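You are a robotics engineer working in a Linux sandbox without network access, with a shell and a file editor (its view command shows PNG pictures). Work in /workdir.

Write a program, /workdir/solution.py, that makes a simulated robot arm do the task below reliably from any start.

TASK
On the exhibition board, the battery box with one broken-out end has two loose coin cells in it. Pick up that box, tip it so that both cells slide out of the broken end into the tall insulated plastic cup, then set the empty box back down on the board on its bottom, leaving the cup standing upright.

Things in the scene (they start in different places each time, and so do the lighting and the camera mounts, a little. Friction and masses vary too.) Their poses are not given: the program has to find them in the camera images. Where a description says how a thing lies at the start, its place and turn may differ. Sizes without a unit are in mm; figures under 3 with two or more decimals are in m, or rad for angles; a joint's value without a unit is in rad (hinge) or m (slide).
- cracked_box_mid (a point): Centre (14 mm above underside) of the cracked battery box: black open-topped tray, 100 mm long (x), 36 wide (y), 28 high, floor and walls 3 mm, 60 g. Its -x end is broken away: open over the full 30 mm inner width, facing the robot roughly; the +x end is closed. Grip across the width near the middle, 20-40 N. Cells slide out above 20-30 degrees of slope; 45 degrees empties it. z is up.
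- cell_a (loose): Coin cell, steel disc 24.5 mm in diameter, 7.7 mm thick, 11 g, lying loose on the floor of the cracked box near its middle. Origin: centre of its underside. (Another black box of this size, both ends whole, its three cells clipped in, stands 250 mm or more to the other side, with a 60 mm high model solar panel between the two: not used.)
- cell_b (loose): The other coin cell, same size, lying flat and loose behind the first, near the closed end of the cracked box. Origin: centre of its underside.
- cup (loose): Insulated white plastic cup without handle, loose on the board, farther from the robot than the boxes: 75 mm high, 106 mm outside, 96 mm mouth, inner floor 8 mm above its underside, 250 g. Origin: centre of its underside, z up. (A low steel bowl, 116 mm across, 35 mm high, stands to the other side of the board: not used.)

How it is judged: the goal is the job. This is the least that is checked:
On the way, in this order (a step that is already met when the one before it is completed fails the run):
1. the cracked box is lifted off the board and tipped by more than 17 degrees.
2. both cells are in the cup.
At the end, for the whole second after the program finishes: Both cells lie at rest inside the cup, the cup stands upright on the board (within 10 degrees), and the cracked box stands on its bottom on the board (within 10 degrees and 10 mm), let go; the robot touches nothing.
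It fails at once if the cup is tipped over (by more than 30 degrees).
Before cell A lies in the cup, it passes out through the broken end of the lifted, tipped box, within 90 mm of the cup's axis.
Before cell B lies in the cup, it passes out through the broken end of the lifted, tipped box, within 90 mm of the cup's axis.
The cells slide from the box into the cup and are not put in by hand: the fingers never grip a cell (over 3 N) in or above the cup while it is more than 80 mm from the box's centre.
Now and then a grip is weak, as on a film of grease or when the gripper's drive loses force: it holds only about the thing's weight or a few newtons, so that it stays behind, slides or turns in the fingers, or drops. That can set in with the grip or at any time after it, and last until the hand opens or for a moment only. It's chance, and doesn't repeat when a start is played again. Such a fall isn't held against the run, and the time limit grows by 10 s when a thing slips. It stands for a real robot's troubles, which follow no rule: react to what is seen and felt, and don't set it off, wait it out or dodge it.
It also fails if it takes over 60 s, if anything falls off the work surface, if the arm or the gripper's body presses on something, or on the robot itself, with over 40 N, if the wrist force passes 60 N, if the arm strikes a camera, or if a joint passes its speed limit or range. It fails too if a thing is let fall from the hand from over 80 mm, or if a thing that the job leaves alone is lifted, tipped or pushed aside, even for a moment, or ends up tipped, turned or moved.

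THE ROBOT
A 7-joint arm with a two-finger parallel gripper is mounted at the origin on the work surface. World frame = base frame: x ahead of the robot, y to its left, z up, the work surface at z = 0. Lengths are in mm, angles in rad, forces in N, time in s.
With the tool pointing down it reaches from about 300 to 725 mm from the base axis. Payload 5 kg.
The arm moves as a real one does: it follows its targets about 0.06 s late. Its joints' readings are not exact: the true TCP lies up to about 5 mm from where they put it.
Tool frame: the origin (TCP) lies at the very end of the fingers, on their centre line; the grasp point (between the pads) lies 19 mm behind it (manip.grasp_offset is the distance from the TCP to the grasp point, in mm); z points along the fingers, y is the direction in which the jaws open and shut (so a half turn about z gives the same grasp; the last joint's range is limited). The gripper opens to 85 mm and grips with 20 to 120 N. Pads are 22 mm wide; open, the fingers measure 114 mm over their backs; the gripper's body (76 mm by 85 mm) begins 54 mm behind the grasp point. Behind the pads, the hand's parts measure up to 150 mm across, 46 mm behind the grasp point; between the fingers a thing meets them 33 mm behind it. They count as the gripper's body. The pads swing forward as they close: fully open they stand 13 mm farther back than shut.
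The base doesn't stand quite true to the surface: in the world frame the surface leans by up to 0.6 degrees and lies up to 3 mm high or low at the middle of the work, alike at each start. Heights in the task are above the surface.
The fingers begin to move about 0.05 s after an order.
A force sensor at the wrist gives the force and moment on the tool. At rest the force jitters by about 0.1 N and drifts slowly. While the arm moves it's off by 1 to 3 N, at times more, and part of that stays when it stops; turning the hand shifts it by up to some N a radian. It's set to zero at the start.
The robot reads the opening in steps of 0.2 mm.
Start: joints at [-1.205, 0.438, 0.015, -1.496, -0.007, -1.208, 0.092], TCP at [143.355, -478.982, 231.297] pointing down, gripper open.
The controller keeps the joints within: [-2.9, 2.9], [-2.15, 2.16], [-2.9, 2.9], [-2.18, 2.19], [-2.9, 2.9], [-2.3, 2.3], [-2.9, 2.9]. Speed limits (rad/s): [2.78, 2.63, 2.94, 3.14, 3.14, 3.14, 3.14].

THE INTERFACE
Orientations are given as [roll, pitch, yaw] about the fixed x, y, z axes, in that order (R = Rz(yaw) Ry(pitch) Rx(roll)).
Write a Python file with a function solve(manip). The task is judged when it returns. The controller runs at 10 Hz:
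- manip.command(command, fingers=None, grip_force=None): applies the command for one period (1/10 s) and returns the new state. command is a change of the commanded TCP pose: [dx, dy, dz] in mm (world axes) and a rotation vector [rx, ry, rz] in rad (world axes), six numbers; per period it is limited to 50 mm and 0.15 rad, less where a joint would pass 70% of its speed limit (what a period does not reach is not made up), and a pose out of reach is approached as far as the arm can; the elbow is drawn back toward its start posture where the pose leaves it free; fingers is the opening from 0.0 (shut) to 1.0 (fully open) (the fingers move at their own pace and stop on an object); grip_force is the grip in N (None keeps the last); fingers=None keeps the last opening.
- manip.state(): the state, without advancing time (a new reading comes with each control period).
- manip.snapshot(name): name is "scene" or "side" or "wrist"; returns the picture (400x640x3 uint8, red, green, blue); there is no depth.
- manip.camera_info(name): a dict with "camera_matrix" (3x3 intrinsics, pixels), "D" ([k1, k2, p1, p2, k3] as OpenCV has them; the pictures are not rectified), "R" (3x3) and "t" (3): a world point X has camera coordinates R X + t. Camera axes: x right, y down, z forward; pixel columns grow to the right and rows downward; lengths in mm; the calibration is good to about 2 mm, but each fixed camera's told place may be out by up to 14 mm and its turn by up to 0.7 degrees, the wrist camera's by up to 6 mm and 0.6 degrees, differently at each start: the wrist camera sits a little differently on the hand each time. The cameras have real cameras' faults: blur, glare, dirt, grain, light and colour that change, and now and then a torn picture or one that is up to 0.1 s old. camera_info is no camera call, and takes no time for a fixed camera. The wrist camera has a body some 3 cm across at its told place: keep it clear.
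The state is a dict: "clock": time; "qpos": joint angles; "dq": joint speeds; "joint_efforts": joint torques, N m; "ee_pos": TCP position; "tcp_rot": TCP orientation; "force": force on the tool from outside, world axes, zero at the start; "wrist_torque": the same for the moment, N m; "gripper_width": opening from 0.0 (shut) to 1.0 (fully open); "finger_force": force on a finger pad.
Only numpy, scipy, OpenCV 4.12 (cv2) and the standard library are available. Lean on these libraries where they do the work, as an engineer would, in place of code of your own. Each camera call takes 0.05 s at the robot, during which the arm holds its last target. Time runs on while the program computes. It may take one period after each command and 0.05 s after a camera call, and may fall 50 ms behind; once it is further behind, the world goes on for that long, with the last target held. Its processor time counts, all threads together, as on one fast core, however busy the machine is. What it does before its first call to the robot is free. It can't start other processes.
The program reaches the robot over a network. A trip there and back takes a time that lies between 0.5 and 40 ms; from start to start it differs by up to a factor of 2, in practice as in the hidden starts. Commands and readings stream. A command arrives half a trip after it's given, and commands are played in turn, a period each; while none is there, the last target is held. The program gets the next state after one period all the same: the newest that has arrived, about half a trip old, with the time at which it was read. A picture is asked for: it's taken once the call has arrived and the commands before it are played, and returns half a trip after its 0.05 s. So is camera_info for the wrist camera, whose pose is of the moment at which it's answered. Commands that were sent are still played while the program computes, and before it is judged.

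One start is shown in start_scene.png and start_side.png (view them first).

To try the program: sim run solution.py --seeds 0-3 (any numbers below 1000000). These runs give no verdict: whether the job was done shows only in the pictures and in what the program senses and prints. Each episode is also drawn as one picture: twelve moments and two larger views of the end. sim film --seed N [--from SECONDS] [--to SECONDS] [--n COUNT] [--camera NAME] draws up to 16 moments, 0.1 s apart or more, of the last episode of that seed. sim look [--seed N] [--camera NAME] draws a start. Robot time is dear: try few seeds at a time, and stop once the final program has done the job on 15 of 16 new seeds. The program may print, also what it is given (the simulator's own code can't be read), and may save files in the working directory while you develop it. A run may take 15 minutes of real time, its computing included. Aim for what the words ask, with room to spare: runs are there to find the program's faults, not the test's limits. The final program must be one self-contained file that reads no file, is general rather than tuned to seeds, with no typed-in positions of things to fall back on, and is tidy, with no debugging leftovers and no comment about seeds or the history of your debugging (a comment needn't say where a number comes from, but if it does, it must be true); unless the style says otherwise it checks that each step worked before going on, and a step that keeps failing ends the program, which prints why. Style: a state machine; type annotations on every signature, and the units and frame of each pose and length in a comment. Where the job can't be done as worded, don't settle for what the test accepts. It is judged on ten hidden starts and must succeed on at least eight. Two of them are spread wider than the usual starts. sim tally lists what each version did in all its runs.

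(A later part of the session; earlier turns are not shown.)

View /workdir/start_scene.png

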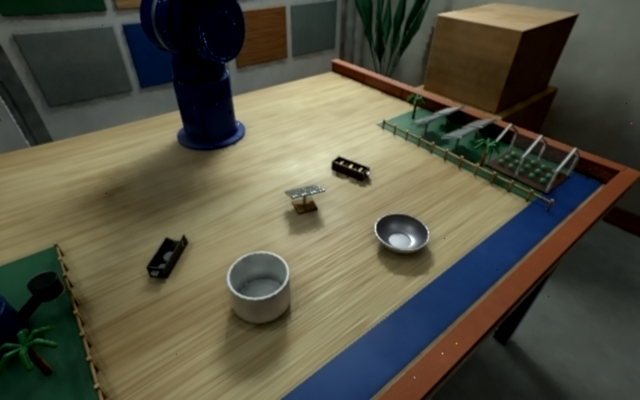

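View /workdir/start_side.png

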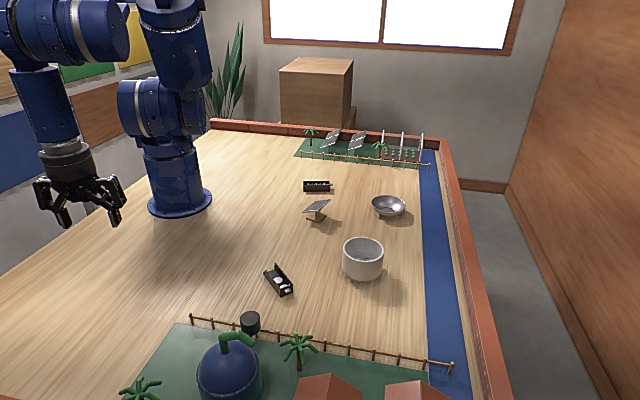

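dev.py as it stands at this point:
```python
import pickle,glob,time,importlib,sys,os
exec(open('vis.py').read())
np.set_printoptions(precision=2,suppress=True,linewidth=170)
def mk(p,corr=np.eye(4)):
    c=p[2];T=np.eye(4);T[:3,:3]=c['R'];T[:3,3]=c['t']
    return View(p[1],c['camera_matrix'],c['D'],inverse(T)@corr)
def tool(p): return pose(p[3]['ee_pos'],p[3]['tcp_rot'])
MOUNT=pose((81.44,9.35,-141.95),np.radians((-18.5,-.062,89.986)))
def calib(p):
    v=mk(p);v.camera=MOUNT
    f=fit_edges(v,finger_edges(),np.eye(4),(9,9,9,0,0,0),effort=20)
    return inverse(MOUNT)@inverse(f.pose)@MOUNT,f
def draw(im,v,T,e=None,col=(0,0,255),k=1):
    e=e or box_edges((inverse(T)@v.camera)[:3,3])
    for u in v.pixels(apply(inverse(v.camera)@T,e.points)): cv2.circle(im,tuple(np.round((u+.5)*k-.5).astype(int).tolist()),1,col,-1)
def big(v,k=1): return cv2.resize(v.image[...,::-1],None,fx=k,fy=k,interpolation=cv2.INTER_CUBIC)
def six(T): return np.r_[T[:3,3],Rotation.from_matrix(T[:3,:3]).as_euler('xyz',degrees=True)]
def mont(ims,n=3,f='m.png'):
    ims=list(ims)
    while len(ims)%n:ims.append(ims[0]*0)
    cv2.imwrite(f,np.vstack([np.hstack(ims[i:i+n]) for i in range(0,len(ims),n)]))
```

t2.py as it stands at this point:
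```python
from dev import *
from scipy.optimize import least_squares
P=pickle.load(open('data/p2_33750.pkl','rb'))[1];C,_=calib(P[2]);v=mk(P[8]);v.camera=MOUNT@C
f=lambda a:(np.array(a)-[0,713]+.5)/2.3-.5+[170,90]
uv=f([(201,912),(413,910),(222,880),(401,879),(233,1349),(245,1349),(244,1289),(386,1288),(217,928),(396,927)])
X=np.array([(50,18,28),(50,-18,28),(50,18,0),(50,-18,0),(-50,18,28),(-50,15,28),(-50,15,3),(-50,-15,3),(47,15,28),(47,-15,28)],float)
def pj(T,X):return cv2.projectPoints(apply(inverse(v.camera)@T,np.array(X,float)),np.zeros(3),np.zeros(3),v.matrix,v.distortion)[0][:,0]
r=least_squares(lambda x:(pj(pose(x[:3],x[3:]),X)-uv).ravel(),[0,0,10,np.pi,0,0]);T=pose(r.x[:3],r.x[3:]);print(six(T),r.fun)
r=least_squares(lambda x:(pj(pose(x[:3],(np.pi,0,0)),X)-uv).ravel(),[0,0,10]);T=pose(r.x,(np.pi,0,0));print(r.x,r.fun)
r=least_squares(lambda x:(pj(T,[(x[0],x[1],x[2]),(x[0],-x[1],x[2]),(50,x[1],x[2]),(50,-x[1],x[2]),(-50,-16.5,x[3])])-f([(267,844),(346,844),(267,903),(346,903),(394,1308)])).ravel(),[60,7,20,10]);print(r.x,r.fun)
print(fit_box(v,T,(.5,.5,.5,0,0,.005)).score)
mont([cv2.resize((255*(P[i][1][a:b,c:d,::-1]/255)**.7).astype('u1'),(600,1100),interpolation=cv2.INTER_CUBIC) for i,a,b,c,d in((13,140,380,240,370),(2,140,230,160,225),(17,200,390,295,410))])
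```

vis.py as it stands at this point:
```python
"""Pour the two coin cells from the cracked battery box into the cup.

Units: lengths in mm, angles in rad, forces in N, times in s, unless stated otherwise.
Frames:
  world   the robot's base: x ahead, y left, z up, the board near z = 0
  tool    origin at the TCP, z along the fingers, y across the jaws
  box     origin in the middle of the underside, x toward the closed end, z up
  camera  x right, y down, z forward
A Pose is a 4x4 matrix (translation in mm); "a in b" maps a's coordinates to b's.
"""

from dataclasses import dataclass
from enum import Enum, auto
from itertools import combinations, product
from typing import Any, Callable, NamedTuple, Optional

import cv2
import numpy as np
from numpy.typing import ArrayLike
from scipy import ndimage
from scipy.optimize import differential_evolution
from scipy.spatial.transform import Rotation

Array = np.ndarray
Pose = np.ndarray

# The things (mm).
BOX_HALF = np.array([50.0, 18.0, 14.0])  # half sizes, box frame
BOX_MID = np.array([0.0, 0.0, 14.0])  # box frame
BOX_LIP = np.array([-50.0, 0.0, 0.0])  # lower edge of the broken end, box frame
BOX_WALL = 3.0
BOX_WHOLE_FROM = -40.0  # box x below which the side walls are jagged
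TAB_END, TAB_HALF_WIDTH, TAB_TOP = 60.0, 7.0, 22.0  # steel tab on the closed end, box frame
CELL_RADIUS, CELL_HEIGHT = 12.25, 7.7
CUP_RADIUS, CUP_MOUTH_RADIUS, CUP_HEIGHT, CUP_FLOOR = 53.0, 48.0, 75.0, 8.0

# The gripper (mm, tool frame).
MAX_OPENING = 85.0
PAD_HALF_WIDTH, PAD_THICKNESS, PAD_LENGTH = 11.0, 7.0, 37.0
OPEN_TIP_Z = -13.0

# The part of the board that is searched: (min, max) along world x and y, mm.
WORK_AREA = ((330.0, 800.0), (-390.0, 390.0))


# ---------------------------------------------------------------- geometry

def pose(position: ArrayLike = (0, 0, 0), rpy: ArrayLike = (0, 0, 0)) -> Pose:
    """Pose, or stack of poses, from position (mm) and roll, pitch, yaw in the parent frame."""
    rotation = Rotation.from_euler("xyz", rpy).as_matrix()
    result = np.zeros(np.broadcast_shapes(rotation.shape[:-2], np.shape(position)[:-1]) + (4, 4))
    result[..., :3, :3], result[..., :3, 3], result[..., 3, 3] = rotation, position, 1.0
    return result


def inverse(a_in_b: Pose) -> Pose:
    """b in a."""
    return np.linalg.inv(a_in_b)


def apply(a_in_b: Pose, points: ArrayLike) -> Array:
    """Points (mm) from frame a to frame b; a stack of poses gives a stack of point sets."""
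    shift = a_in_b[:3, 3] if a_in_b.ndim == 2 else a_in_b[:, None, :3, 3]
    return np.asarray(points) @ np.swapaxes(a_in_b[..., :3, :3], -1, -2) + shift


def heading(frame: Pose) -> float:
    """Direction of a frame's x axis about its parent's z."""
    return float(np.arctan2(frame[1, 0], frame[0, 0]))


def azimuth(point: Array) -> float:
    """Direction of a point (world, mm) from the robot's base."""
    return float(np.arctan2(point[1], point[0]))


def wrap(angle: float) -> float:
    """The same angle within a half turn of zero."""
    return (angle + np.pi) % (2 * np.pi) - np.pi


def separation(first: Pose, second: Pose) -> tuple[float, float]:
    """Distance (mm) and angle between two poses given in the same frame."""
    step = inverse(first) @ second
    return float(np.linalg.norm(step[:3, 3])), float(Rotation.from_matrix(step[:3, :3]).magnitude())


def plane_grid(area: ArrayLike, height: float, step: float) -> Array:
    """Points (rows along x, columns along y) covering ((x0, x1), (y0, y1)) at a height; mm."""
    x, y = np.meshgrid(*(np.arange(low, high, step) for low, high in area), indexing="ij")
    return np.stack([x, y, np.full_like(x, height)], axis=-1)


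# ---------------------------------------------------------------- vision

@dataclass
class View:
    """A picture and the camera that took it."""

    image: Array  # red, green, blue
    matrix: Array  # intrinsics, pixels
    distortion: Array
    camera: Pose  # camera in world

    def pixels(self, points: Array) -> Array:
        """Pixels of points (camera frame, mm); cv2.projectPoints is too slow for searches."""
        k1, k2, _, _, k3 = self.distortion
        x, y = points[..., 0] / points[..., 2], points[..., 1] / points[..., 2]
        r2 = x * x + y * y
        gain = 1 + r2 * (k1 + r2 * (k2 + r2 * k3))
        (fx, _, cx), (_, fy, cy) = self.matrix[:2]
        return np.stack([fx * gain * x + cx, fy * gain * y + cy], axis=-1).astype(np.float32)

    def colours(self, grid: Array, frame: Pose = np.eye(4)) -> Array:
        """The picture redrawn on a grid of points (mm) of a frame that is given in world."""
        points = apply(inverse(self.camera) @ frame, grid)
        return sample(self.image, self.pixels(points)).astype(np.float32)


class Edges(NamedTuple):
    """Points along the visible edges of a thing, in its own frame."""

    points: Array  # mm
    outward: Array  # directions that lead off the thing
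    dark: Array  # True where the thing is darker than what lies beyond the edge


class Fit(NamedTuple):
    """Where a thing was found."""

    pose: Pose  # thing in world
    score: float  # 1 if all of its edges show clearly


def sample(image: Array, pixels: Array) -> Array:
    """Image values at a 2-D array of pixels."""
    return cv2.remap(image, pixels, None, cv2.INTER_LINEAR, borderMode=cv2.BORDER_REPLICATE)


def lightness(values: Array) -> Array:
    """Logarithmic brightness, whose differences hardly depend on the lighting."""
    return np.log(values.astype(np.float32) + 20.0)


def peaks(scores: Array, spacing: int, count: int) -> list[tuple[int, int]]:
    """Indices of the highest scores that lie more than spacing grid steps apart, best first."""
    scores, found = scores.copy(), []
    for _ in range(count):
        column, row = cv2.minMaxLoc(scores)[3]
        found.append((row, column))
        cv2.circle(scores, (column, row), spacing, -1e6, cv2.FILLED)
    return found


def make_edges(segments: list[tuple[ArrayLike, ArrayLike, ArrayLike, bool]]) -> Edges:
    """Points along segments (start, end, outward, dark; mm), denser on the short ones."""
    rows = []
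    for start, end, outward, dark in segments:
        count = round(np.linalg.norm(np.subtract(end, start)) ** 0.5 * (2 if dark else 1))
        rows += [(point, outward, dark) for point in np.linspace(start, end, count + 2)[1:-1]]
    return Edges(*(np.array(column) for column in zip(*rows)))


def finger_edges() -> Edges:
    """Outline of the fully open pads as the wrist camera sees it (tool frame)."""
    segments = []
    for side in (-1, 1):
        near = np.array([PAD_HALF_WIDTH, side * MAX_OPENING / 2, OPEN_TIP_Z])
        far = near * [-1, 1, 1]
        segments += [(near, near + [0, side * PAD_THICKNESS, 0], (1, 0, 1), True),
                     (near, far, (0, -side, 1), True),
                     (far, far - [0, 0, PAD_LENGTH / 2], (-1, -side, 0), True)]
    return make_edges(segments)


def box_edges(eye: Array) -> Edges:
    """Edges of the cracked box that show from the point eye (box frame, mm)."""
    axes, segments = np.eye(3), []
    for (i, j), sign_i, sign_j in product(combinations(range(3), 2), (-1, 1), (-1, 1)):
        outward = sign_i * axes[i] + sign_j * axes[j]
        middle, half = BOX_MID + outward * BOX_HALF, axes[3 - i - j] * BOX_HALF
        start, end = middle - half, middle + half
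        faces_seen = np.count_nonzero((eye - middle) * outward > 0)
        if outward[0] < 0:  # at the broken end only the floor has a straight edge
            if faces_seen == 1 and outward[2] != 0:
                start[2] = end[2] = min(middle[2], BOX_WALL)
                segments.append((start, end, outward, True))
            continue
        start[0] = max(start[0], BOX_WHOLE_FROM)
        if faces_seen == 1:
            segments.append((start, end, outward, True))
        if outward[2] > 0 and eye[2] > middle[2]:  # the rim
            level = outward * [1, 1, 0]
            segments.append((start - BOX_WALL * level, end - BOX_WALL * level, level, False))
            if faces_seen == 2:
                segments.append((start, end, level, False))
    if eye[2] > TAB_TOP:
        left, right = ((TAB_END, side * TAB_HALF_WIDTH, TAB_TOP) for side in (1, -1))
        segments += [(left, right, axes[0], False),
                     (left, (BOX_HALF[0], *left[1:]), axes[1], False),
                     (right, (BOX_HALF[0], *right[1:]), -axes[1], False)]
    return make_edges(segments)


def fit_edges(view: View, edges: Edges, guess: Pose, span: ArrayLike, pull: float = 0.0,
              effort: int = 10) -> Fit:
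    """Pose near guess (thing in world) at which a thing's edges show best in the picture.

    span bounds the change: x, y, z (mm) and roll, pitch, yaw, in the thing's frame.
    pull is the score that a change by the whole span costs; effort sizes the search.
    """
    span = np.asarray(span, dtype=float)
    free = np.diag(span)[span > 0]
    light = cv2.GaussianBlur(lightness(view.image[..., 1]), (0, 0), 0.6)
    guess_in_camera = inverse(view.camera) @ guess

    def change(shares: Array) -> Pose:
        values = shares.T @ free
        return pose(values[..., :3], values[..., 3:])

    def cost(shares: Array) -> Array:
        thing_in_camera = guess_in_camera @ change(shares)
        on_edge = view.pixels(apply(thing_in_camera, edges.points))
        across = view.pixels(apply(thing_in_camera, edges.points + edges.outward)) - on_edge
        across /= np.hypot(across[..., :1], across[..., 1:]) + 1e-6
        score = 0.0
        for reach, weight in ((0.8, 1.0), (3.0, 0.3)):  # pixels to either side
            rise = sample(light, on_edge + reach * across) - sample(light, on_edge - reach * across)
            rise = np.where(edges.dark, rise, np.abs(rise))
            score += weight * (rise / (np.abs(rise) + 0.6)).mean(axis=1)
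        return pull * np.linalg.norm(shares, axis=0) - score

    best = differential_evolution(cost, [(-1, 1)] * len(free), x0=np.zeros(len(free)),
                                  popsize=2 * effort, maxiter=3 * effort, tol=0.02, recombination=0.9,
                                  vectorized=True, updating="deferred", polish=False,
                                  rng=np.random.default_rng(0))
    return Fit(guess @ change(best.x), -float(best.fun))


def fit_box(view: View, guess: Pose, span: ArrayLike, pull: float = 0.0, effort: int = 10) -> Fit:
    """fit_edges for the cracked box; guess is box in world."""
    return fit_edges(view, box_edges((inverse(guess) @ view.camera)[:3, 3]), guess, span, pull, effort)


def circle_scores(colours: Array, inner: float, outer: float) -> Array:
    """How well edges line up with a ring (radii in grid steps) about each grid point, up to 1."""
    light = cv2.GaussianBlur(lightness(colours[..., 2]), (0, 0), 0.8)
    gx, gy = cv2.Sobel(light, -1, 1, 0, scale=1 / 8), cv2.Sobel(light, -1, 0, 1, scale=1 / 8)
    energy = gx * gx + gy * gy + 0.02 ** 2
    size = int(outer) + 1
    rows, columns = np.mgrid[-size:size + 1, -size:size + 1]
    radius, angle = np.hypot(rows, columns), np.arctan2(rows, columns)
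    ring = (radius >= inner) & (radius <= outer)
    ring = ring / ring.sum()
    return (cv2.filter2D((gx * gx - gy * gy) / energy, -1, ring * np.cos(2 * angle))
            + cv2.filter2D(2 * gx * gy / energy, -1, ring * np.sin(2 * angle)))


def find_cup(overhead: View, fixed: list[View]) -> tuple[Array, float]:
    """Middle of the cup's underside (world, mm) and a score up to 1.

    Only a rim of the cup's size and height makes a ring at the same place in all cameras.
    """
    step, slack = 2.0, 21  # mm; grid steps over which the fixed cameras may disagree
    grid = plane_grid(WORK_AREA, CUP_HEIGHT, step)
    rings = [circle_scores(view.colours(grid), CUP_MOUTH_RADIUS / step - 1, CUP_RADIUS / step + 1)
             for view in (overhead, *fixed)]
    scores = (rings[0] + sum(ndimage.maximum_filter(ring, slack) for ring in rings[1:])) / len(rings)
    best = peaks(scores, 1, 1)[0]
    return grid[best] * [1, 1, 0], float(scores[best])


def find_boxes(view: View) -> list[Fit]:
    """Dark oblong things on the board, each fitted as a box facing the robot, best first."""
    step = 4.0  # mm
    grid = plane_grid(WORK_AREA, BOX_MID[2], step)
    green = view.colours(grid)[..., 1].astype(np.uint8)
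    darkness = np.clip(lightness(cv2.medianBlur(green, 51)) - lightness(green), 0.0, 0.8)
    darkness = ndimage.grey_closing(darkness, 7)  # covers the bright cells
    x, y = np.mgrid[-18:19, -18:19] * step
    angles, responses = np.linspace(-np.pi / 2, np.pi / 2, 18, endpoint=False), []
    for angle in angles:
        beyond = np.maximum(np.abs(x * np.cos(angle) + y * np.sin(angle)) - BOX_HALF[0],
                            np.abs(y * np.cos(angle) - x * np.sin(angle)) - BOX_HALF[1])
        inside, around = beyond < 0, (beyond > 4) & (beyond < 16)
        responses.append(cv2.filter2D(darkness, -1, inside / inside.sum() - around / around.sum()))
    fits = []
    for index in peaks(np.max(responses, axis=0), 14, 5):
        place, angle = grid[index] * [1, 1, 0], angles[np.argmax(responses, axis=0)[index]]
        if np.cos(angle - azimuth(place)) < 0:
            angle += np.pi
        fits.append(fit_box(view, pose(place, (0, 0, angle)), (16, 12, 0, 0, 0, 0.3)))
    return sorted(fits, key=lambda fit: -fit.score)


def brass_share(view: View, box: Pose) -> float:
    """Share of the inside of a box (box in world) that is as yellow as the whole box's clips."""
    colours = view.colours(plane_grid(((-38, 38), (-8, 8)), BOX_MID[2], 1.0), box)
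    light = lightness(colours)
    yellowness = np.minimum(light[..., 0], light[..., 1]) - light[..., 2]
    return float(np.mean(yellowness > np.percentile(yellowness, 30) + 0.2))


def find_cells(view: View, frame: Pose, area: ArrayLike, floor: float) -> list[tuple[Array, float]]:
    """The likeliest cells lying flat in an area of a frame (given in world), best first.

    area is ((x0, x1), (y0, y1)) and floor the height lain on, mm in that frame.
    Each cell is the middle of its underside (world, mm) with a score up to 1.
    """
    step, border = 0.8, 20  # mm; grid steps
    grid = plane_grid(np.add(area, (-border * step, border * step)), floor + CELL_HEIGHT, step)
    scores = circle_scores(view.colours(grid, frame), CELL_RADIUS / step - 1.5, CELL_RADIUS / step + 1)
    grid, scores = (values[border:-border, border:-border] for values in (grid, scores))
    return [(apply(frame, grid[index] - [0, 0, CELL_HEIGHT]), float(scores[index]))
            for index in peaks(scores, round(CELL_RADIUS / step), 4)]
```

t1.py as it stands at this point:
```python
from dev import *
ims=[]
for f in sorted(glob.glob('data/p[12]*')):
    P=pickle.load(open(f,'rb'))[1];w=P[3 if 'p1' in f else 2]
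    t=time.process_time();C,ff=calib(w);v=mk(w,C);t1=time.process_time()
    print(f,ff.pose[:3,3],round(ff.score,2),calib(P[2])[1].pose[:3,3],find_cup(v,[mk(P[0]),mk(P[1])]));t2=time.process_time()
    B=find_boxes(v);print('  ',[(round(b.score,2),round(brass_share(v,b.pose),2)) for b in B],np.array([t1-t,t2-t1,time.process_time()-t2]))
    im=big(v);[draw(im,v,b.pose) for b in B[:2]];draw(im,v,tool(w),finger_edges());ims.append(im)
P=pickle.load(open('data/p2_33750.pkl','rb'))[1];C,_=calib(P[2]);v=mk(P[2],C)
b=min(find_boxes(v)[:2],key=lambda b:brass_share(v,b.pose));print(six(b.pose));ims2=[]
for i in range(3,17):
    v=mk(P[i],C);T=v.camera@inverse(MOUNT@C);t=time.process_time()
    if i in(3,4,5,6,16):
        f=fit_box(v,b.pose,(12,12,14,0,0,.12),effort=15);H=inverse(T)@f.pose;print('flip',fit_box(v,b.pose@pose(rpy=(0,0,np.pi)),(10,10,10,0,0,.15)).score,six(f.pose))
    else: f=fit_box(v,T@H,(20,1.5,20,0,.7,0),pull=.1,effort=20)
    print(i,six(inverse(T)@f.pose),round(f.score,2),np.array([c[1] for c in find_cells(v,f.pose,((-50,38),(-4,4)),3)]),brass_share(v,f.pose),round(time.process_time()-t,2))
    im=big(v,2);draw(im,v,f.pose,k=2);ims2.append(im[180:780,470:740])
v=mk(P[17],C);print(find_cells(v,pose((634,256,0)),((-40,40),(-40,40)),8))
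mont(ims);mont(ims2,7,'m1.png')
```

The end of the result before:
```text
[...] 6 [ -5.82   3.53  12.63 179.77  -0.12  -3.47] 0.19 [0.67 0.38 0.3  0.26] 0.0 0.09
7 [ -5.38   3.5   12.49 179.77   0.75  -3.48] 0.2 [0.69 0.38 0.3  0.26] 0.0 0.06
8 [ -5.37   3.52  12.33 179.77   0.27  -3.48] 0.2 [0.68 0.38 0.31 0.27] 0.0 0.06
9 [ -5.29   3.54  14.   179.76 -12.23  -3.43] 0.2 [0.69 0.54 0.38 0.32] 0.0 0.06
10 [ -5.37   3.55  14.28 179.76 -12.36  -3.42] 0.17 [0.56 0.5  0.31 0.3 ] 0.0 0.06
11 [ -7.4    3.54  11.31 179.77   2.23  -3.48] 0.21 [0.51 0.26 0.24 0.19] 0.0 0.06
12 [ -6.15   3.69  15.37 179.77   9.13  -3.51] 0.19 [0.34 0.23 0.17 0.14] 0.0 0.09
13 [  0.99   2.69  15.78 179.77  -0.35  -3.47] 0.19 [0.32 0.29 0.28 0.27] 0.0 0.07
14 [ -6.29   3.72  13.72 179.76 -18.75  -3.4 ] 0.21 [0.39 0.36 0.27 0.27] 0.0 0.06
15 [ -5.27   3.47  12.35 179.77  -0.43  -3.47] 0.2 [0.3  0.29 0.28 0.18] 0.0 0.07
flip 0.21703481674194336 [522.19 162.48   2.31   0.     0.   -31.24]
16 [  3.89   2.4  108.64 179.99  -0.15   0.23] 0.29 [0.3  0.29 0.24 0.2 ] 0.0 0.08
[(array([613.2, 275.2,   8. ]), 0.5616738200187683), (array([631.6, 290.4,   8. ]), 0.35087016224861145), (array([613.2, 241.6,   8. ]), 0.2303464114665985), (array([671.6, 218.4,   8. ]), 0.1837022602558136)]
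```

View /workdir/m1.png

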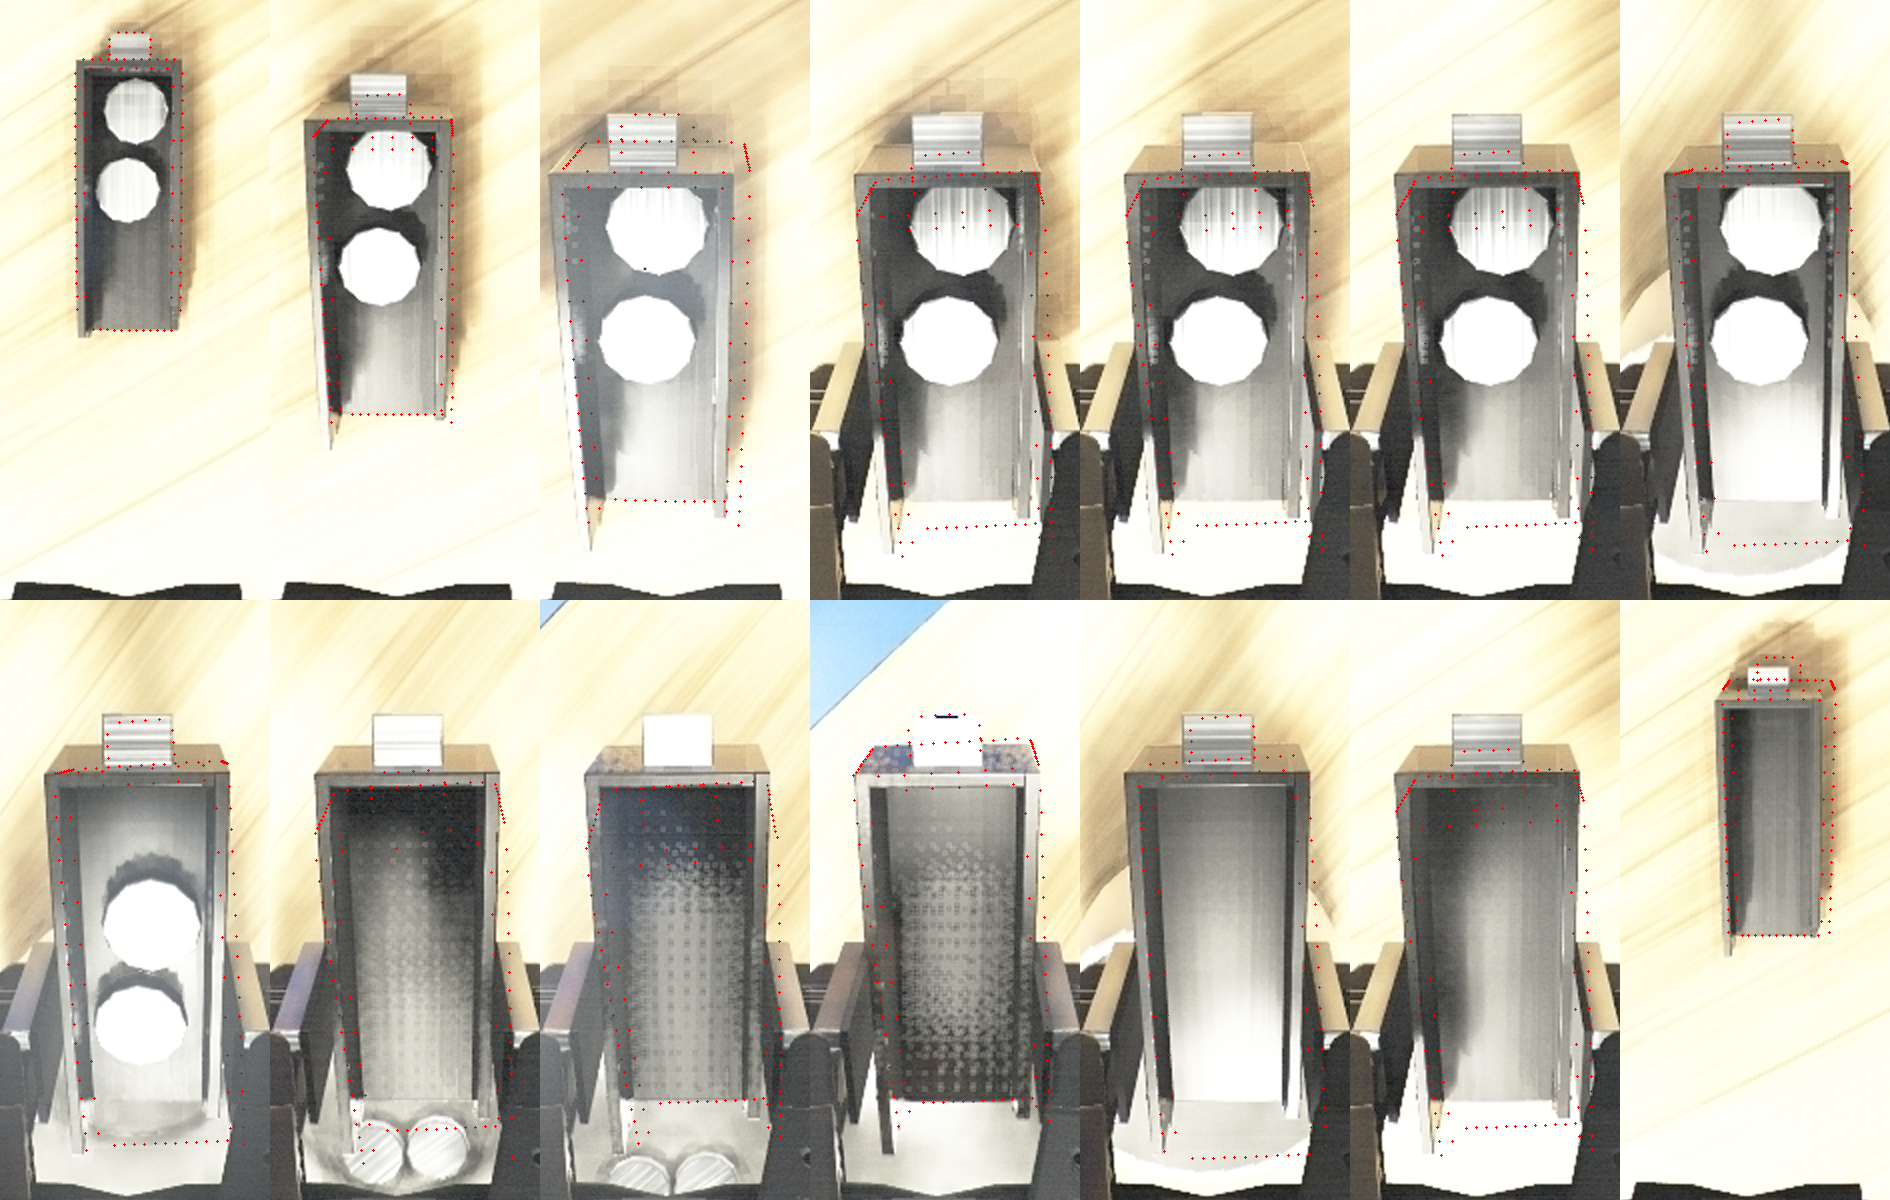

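```bash
cd /workdir; cat > t2.py <<'E'
from dev import *
P=pickle.load(open('data/p2_33750.pkl','rb'))[1];C,_=calib(P[2]);ims=[]
for i,T in((8,pose((1.33,-.44,19.47),(np.pi,0,0))),(13,pose((1.33,-.44,19.47),(np.pi,0,0))),(4,pose((5,-7,57),(np.pi,0,0)))):
    v=mk(P[i]);v.camera=MOUNT@C
    for sp in((.5,.5,.5,0,0,.005),(3,3,3,0,0,.02),(3,3,3,0.05,0.05,.02),(10,10,10,0,0,.1)):
        f=fit_box(v,T,sp,effort=40);print(i,six(f.pose),f.score)
        if sp==(3,3,3,0,0,.02):F=f.pose
    im=big(v,5);draw(im,v,F,k=5);draw(im,v,T,k=5,col=(0,160,0));ims.append(im[600:1900,1200:1830])
mont(ims)
E
python3 t2.py
```

View /workdir/m.png

```text
8 [  0.83   0.    18.97 180.     0.    -0.29] 0.2127639353275299
8 [  0.72  -0.19  16.59 180.     0.    -0.1 ] 0.2636134624481201
8 [   0.12   -0.43   17.28 -179.43   -0.79   -0.02] 0.28065553307533264
8 [  0.65  -0.11  16.95 180.     0.    -0.09] 0.2635844647884369
13 [  0.83  -0.03  18.97 180.     0.    -0.12] 0.22094063460826874
13 [  0.42   0.03  16.48 180.     0.    -0.25] 0.33675679564476013
13 [   0.15   -0.12   17.13 -179.68   -1.08   -0.27] 0.3530429005622864
13 [  0.4    0.04  16.48 180.     0.    -0.23] 0.33751168847084045
4 [  4.51  -7.26  56.5  180.     0.     0.24] 0.1937079131603241
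4 [  4.54  -7.06  54.03 180.     0.     0.37] 0.21472159028053284
4 [  6.39  -6.53  54.31 177.36   2.83  -1.14] 0.2312740683555603
4 [  5.2   -7.2   51.36 180.     0.    -1.84] 0.23055529594421387
```

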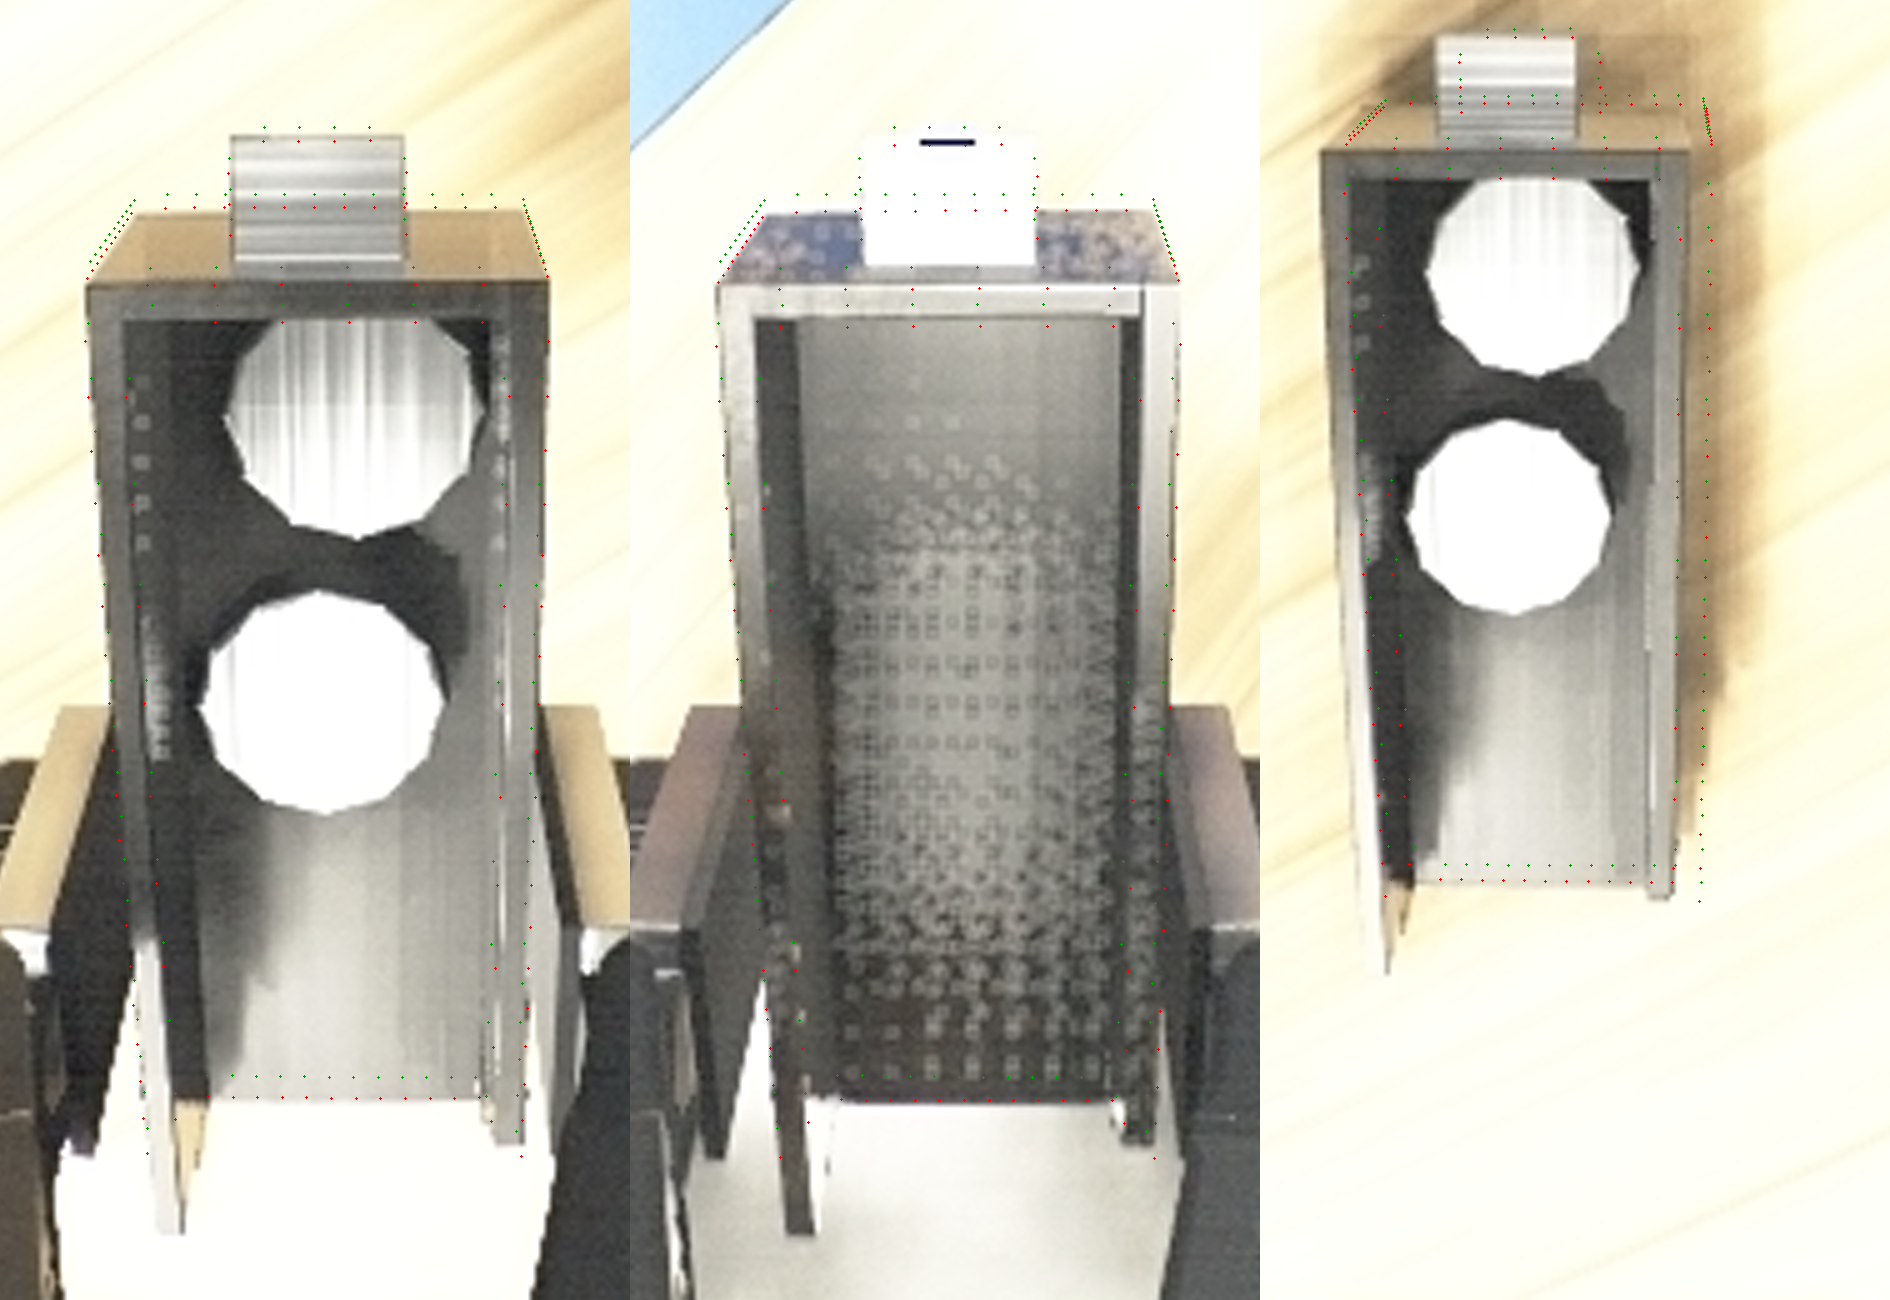

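```bash
cd /workdir; python3 - <<'E'
s=open('vis.py').read()
s=s.replace('from itertools','from functools import cached_property\nfrom itertools')
s=s.replace('''        return sample(self.image, self.pixels(points)).astype(np.float32)
''','''        return sample(self.image, self.pixels(points)).astype(np.float32)

    @cached_property
    def edge_maps(self) -> Array:
        """Nearness to a sharp edge (0-255), as twelve pictures one below the other.

        Eight are for brightness rising in each direction, 45 degrees apart; four are for
        brightness changing either way along the first four of those directions.
        """
        gx, gy = gradients(self.image[..., 1], 0.6)
        slopes = [cv2.addWeighted(gx, np.cos(a), gy, np.sin(a), 0) for a in np.arange(4) * np.pi / 4]
        slopes = np.vstack([255 * slope / (np.abs(slope) + 0.15) for slope in slopes])
        rising, either = cv2.convertScaleAbs(np.maximum(slopes, 0)), cv2.convertScaleAbs(slopes)
        maps = np.vstack([rising, either - rising, either])
        for _ in range(8):
            maps = cv2.max(maps, cv2.convertScaleAbs(cv2.dilate(maps, None), alpha=0.8))
        return maps
''')
s=s.replace('''def peaks(''','''def gradients(channel: Array, blur: float) -> tuple[Array, Array]:
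    """Change of lightness per column and per row, after blurring by blur pixels."""
    light = cv2.GaussianBlur(lightness(channel), (0, 0), blur)
    return cv2.Sobel(light, -1, 1, 0, scale=1 / 8), cv2.Sobel(light, -1, 0, 1, scale=1 / 8)


def peaks(''')
s=s.replace('''    light = cv2.GaussianBlur(lightness(colours[..., 2]), (0, 0), 0.8)
    gx, gy = cv2.Sobel(light, -1, 1, 0, scale=1 / 8), cv2.Sobel(light, -1, 0, 1, scale=1 / 8)
''','''    gx, gy = gradients(colours[..., 2], 0.8)
''')
s=s.replace('''    light = cv2.GaussianBlur(lightness(view.image[..., 1]), (0, 0), 0.6)
    guess_in_camera = inverse(view.camera) @ guess
''','''    guess_in_camera = inverse(view.camera) @ guess
    across = (view.pixels(apply(guess_in_camera, edges.points + edges.outward))
              - view.pixels(apply(guess_in_camera, edges.points)))
    along = (view.pixels(apply(guess_in_camera, edges.points + edges.along))
             - view.pixels(apply(guess_in_camera, edges.points)))
    normal = along[:, ::-1] * [1, -1]
    normal *= np.sign(np.sum(normal * across, axis=1, keepdims=True))
    direction = np.round(np.arctan2(normal[:, 1], normal[:, 0]) * 4 / np.pi)
    height = len(view.image)
    first_row = height * np.where(edges.dark, direction % 8, 8 + direction % 4)
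''')
a=s.index('        thing_in_camera = guess_in');b=s.index('    best = differential')
s=s[:a]+'''        pixels = view.pixels(apply(guess_in_camera @ change(shares), edges.points))
        pixels[..., 1] = np.clip(pixels[..., 1], 0, height - 1) + first_row
        score = sample(view.edge_maps, pixels).mean(axis=1) / 255
        return pull * np.linalg.norm(shares, axis=0) - score

'''+s[b:]
s=s.replace('''    outward: Array  #''','''    along: Array  # directions of the edges
    outward: Array  #''')
s=s.replace('''        count = round(np.linalg.norm(np.subtract(end, start)) ** 0.5 * (2 if dark else 1))
        rows += [(point, outward, dark) for point in np.linspace(start, end, count + 2)[1:-1]]''','''        length = np.linalg.norm(np.subtract(end, start))
        points = np.linspace(start, end, round(length ** 0.5 * (2 if dark else 1)) + 2)[1:-1]
        rows += [(point, np.subtract(end, start) / length, outward, dark) for point in points]''')
s=s.replace('tol=0.02,','tol=0.005,').replace('maxiter=3 *','maxiter=4 *')
open('vis.py','w').write(s)
E
sed -i 's/(12,12,14,0,0,.12)/(15,15,14,0,0,.12)/' t1.py; python3 t1.py
```

View /workdir/m1.png

```text
data/p1_33057.pkl [-5.28  2.04 -0.88] 0.62 [-5.54  1.91 -0.43] (array([ 650., -120.,    0.]), 0.8215301036834717)
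   [(0.46, 0.0), (0.43, 0.06), (0.37, 0.0), (0.33, 0.0), (0.28, 0.0)] [0.06 0.09 0.14]
data/p1_33215.pkl [ 0.61  1.3  -3.86] 0.61 [-0.92  1.24 -4.01] (array([634., 166.,   0.]), 0.7815505862236023)
   [(0.53, 0.0), (0.45, 0.27), (0.38, 0.11), (0.37, 0.0), (0.28, 0.0)] [0.05 0.09 0.12]
data/p1_33340.pkl [-0.19  1.26  3.21] 0.66 [-0.19  1.19  3.16] (array([666., -62.,   0.]), 0.6733489036560059)
   [(0.52, 0.0), (0.43, 0.16), (0.41, 0.0), (0.4, 0.0), (0.4, 0.0)] [0.04 0.09 0.12]
data/p1_33750.pkl [-2.67  3.05 -3.45] 0.63 [-3.7   2.8  -3.14] (array([640., 258.,   0.]), 0.6572820544242859)
   [(0.45, 0.17), (0.43, 0.0), (0.39, 0.0), (0.39, 0.0), (0.37, 0.0)] [0.05 0.09 0.13]
data/p1_34585.pkl [4.12 2.5  1.17] 0.71 [3.93 2.46 1.2 ] (array([638., 190.,   0.]), 0.7508611083030701)
   [(0.5, 0.0), (0.49, 0.0), (0.44, 0.06), (0.42, 0.0), (0.41, 0.05)] [0.05 0.09 0.13]
data/p1_35601.pkl [-3.9  -2.98 -2.17] 0.6 [-3.23 -2.77 -2.43] (array([ 674., -158.,    0.]), 0.7678673267364502)
   [(0.46, 0.01), (0.46, 0.0), (0.41, 0.0), (0.35, 0.0), (0.29, 0.0)] [0.05 0.08 0.13]
data/p2_33750.pkl [-4.25  2.8  -3.41] 0.64 [-4.25  2.8  -3.41] (array([640., 258.,   0.]), 0.6484460830688477)
   [(0.47, 0.0), (0.45, 0.15), (0.4, 0.0), (0.38, 0.0), (0.35, 0.0)] [0.03 0.08 0.11]
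data/p2_35601.pkl [-3.45 -2.92 -2.27] 0.6 [-3.45 -2.92 -2.27] (array([ 672., -158.,    0.]), 0.749136745929718)
   [(0.5, 0.0), (0.46, 0.01), (0.41, 0.0), (0.34, 0.0), (0.33, 0.03)] [0.04 0.08 0.12]
[522.13 175.25   0.     0.     0.   -31.55]
flip 0.36915849673202616 [526.06 172.75  -7.08   0.     0.   -31.45]
3 [  9.28  -7.88 112.65 179.84 -11.62   0.4 ] 0.44 [0.93 0.86 0.34 0.19] 0.0 0.08
flip 0.28312908496732025 [523.09 177.65 -13.86   0.     0.   -30.64]
4 [  -0.02  -11.68   61.89 -179.76    0.15   -0.15] 0.36 [0.93 0.92 0.32 0.22] 0.0 0.08
flip 0.2994281045751634 [518.4  176.27 -14.     0.     0.   -31.36]
5 [ -6.78  -6.63  24.92 179.8   -0.11   0.3 ] 0.28 [0.88 0.57 0.26 0.21] 0.0 0.09
flip 0.361968954248366 [522.02 163.72  -5.55   0.     0.   -28.14]
6 [  2.77   2.44  15.56 179.77  -0.12  -2.92] 0.36 [0.78 0.69 0.31 0.22] 0.0 0.09
7 [  2.77   2.44  15.56 179.77  -0.12  -2.92] 0.36 [0.78 0.69 0.3  0.21] 0.0 0.09
8 [  2.77   2.44  15.56 179.77  -0.12  -2.92] 0.4 [0.79 0.7  0.31 0.22] 0.0 0.08
9 [  2.54   2.45  15.74 179.77  -0.33  -2.92] 0.37 [0.76 0.63 0.33 0.26] 0.0 0.09
10 [  2.77   2.44  15.56 179.77  -0.12  -2.92] 0.35 [0.62 0.6  0.34 0.26] 0.0 0.08
11 [  2.6    2.46  15.8  179.77  -0.32  -2.92] 0.37 [0.27 0.24 0.23 0.22] 0.0 0.09
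12 [  2.77   2.44  15.56 179.77  -0.12  -2.92] 0.35 [0.31 0.25 0.24 0.17] 0.0 0.09
13 [  2.77   2.44  15.56 179.77  -0.12  -2.92] 0.38 [0.32 0.29 0.28 0.24] 0.0 0.09
14 [  2.77   2.44  15.56 179.77  -0.12  -2.92] 0.37 [0.32 0.28 0.28 0.27] 0.0 0.08
15 [  2.77   2.44  15.56 179.77  -0.12  -2.92] 0.39 [0.29 0.29 0.17 0.15] 0.0 0.09
flip 0.31348039215686274 [521.03 164.46  -4.12   0.     0.   -28.6 ]
16 [  1.86   1.31 115.06 179.99  -0.15  -2.41] 0.4 [0.29 0.29 0.24 0.2 ] 0.0 0.1
[(array([614.8, 276. ,   8. ]), 0.5533167719841003), (array([633.2, 290.4,   8. ]), 0.35226330161094666), (array([618. , 249.6,   8. ]), 0.23072919249534607), (array([672.4, 218.4,   8. ]), 0.18259242177009583)]
```

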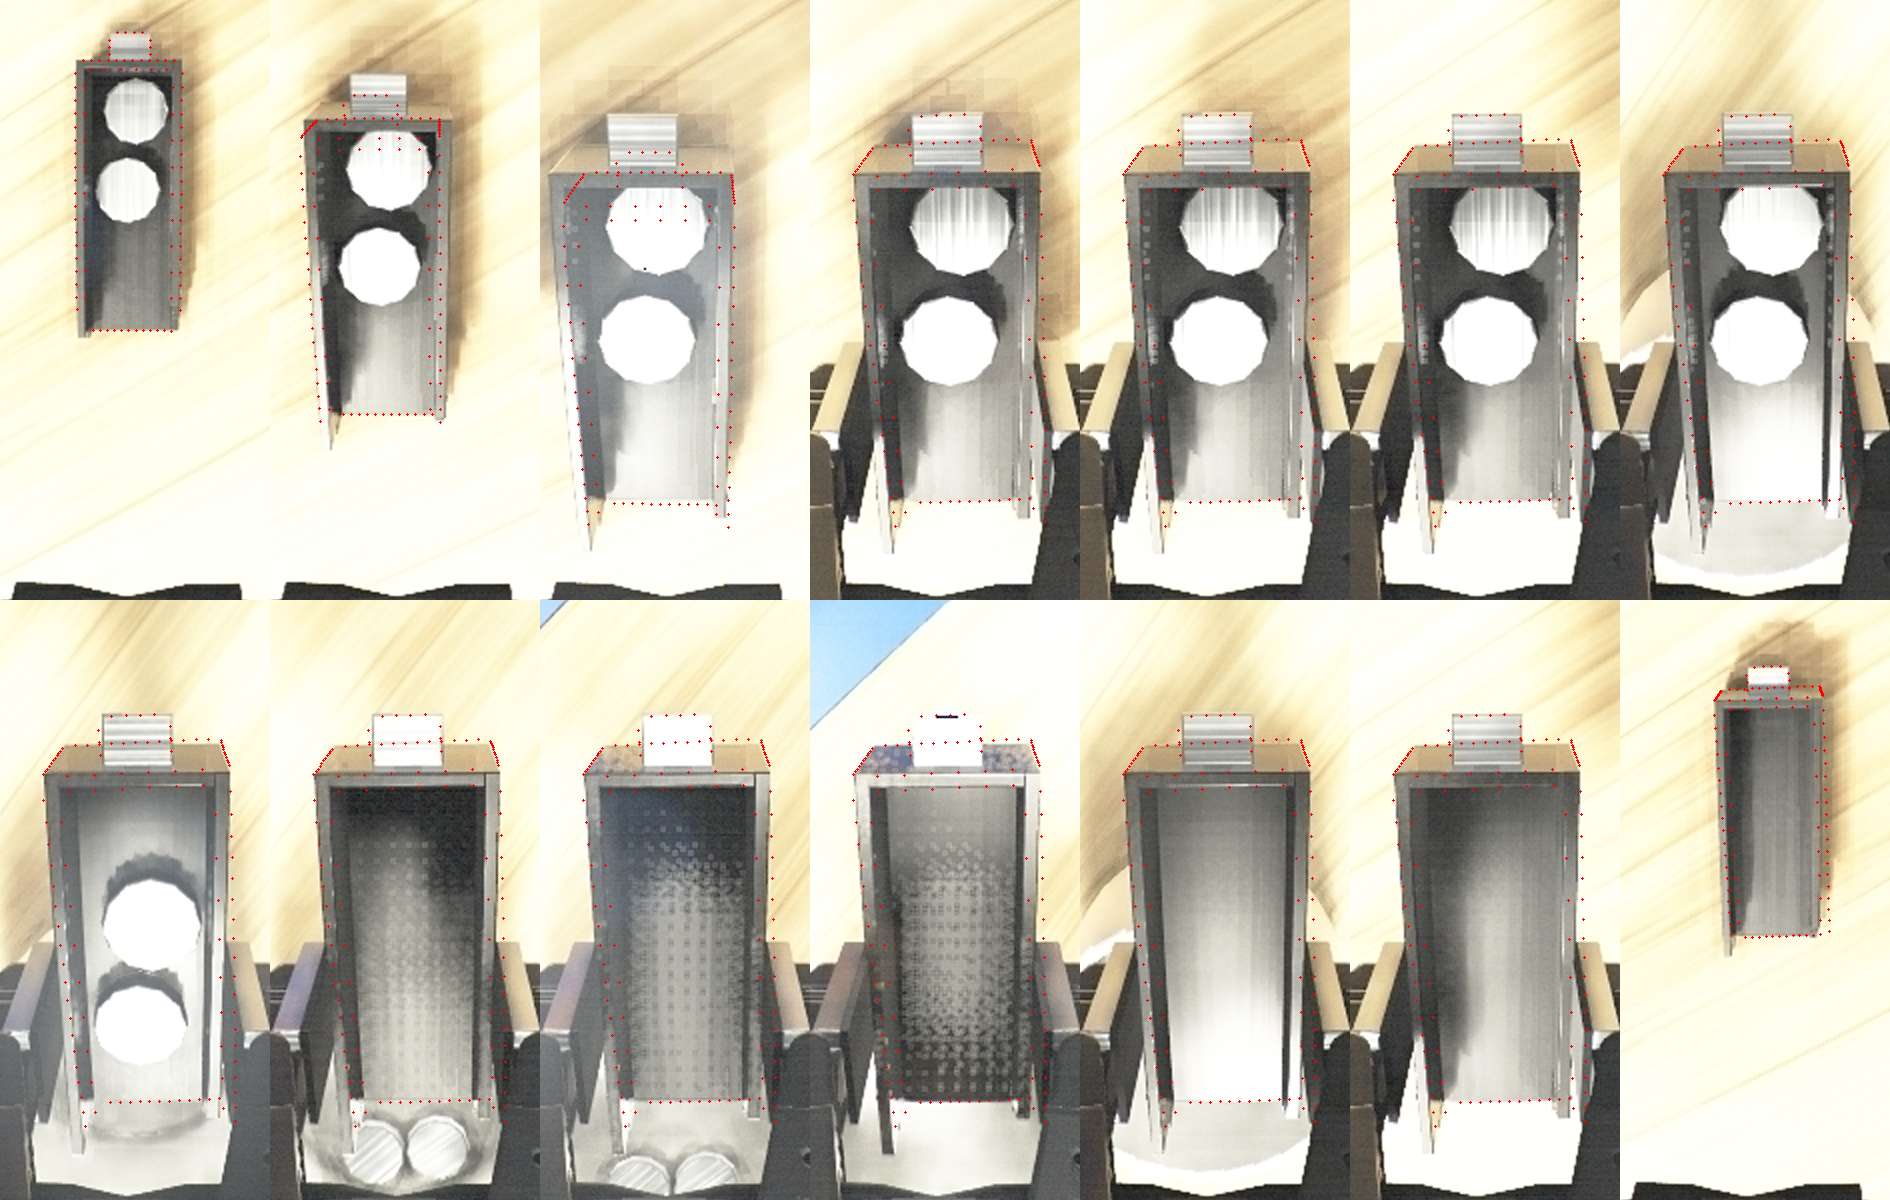

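```bash
cd /workdir; cat > t3.py <<'E'
import dev
from dev import *
from scipy.optimize import differential_evolution as DE
P=pickle.load(open('data/p2_33750.pkl','rb'))[1];C,_=calib(P[2])
G={3:(525,173.5,-7),4:(525,174,-7),5:(525,174,-7),6:(521,167,-6),16:(521,167,-6)}
for ch in (0,1):
  V={}
  for i in G:
    V[i]=mk(P[i],C);V[i].image=V[i].image[...,[ch]*3]
  dev.differential_evolution=DE
  T={i:fit_box(V[i],pose(G[i],(0,0,np.radians(-31.2))),(3,3,3,0,0,.02),effort=30) for i in G}
  for i in G:print(ch,i,six(T[i].pose),T[i].score)
  for kw in (dict(),dict(strategy='rand1bin',popsize=15,maxiter=100),dict(strategy='randtobest1bin',popsize=30,maxiter=70),dict(strategy='currenttobest1bin',popsize=30,maxiter=70),dict(popsize=100,maxiter=30),dict(strategy='rand1bin',popsize=40,maxiter=80,mutation=(.2,.7))):
    dev.differential_evolution=lambda *a,**k:DE(*a,**{**k,**kw})
    rng=np.random.default_rng(1);o=[];t=time.process_time()
    for i in G:
        F=[fit_box(V[i],T[i].pose@pose(rng.uniform(-8,8,3),(0,0,rng.uniform(-.06,.06))),(15,15,12,0,0,.12),effort=15) for k in range(8)]
        o.append((sum(separation(f.pose,T[i].pose)[0]<2 for f in F),round(max(f.score for f in F),2)))
    print(kw,o,round((time.process_time()-t)/40,3))
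E
python3 t3.py
```

```text
0 3 [526.04 172.72  -6.8    0.     0.   -31.45] 0.4488970588235294
0 4 [521.81 173.96  -9.98   0.     0.   -30.3 ] 0.3543643263757116
0 5 [526.86 171.78  -4.86   0.     0.   -31.42] 0.2750158127767236
0 6 [523.03 165.64  -6.08   0.     0.   -31.07] 0.35170777988614804
0 16 [521.82 166.17  -4.09   0.     0.   -30.8 ] 0.40765338393421885
{} [(5, 0.45), (0, 0.38), (1, 0.3), (0, 0.37), (7, 0.41)] 0.039
{'strategy': 'rand1bin', 'popsize': 15, 'maxiter': 100} [(6, 0.45), (0, 0.38), (2, 0.3), (0, 0.37), (8, 0.41)] 0.046
{'strategy': 'randtobest1bin', 'popsize': 30, 'maxiter': 70} [(5, 0.45), (0, 0.38), (1, 0.3), (0, 0.37), (4, 0.41)] 0.044
{'strategy': 'currenttobest1bin', 'popsize': 30, 'maxiter': 70} [(5, 0.45), (0, 0.38), (1, 0.3), (0, 0.37), (6, 0.41)] 0.046
{'popsize': 100, 'maxiter': 30} [(5, 0.45), (0, 0.38), (3, 0.3), (0, 0.37), (7, 0.41)] 0.161
{'strategy': 'rand1bin', 'popsize': 40, 'maxiter': 80, 'mutation': (0.2, 0.7)} [(6, 0.45), (0, 0.38), (2, 0.3), (0, 0.37), (8, 0.41)] 0.081
1 3 [526.14 172.85  -7.38   0.     0.   -31.34] 0.4430555555555556
1 4 [521.62 173.87  -9.95   0.     0.   -30.94] 0.3502213788741303
1 5 [526.95 171.75  -4.7    0.     0.   -31.46] 0.2720746363061353
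1 6 [523.14 165.63  -5.8    0.     0.   -31.01] 0.3574003795066414
1 16 [521.84 166.07  -3.94   0.     0.   -30.75] 0.40588235294117647
{} [(5, 0.44), (0, 0.38), (1, 0.29), (1, 0.36), (7, 0.41)] 0.037
{'strategy': 'rand1bin', 'popsize': 15, 'maxiter': 100} [(6, 0.44), (0, 0.38), (3, 0.29), (0, 0.36), (8, 0.41)] 0.046
{'strategy': 'randtobest1bin', 'popsize': 30, 'maxiter': 70} [(4, 0.44), (1, 0.38), (1, 0.29), (0, 0.36), (8, 0.41)] 0.042
{'strategy': 'currenttobest1bin', 'popsize': 30, 'maxiter': 70} [(4, 0.44), (0, 0.38), (1, 0.29), (0, 0.36), (8, 0.41)] 0.051
{'popsize': 100, 'maxiter': 30} [(4, 0.44), (0, 0.38), (2, 0.29), (0, 0.36), (8, 0.41)] 0.162
{'strategy': 'rand1bin', 'popsize': 40, 'maxiter': 80, 'mutation': (0.2, 0.7)} [(5, 0.44), (0, 0.38), (1, 0.29), (0, 0.36), (8, 0.41)] 0.083
```

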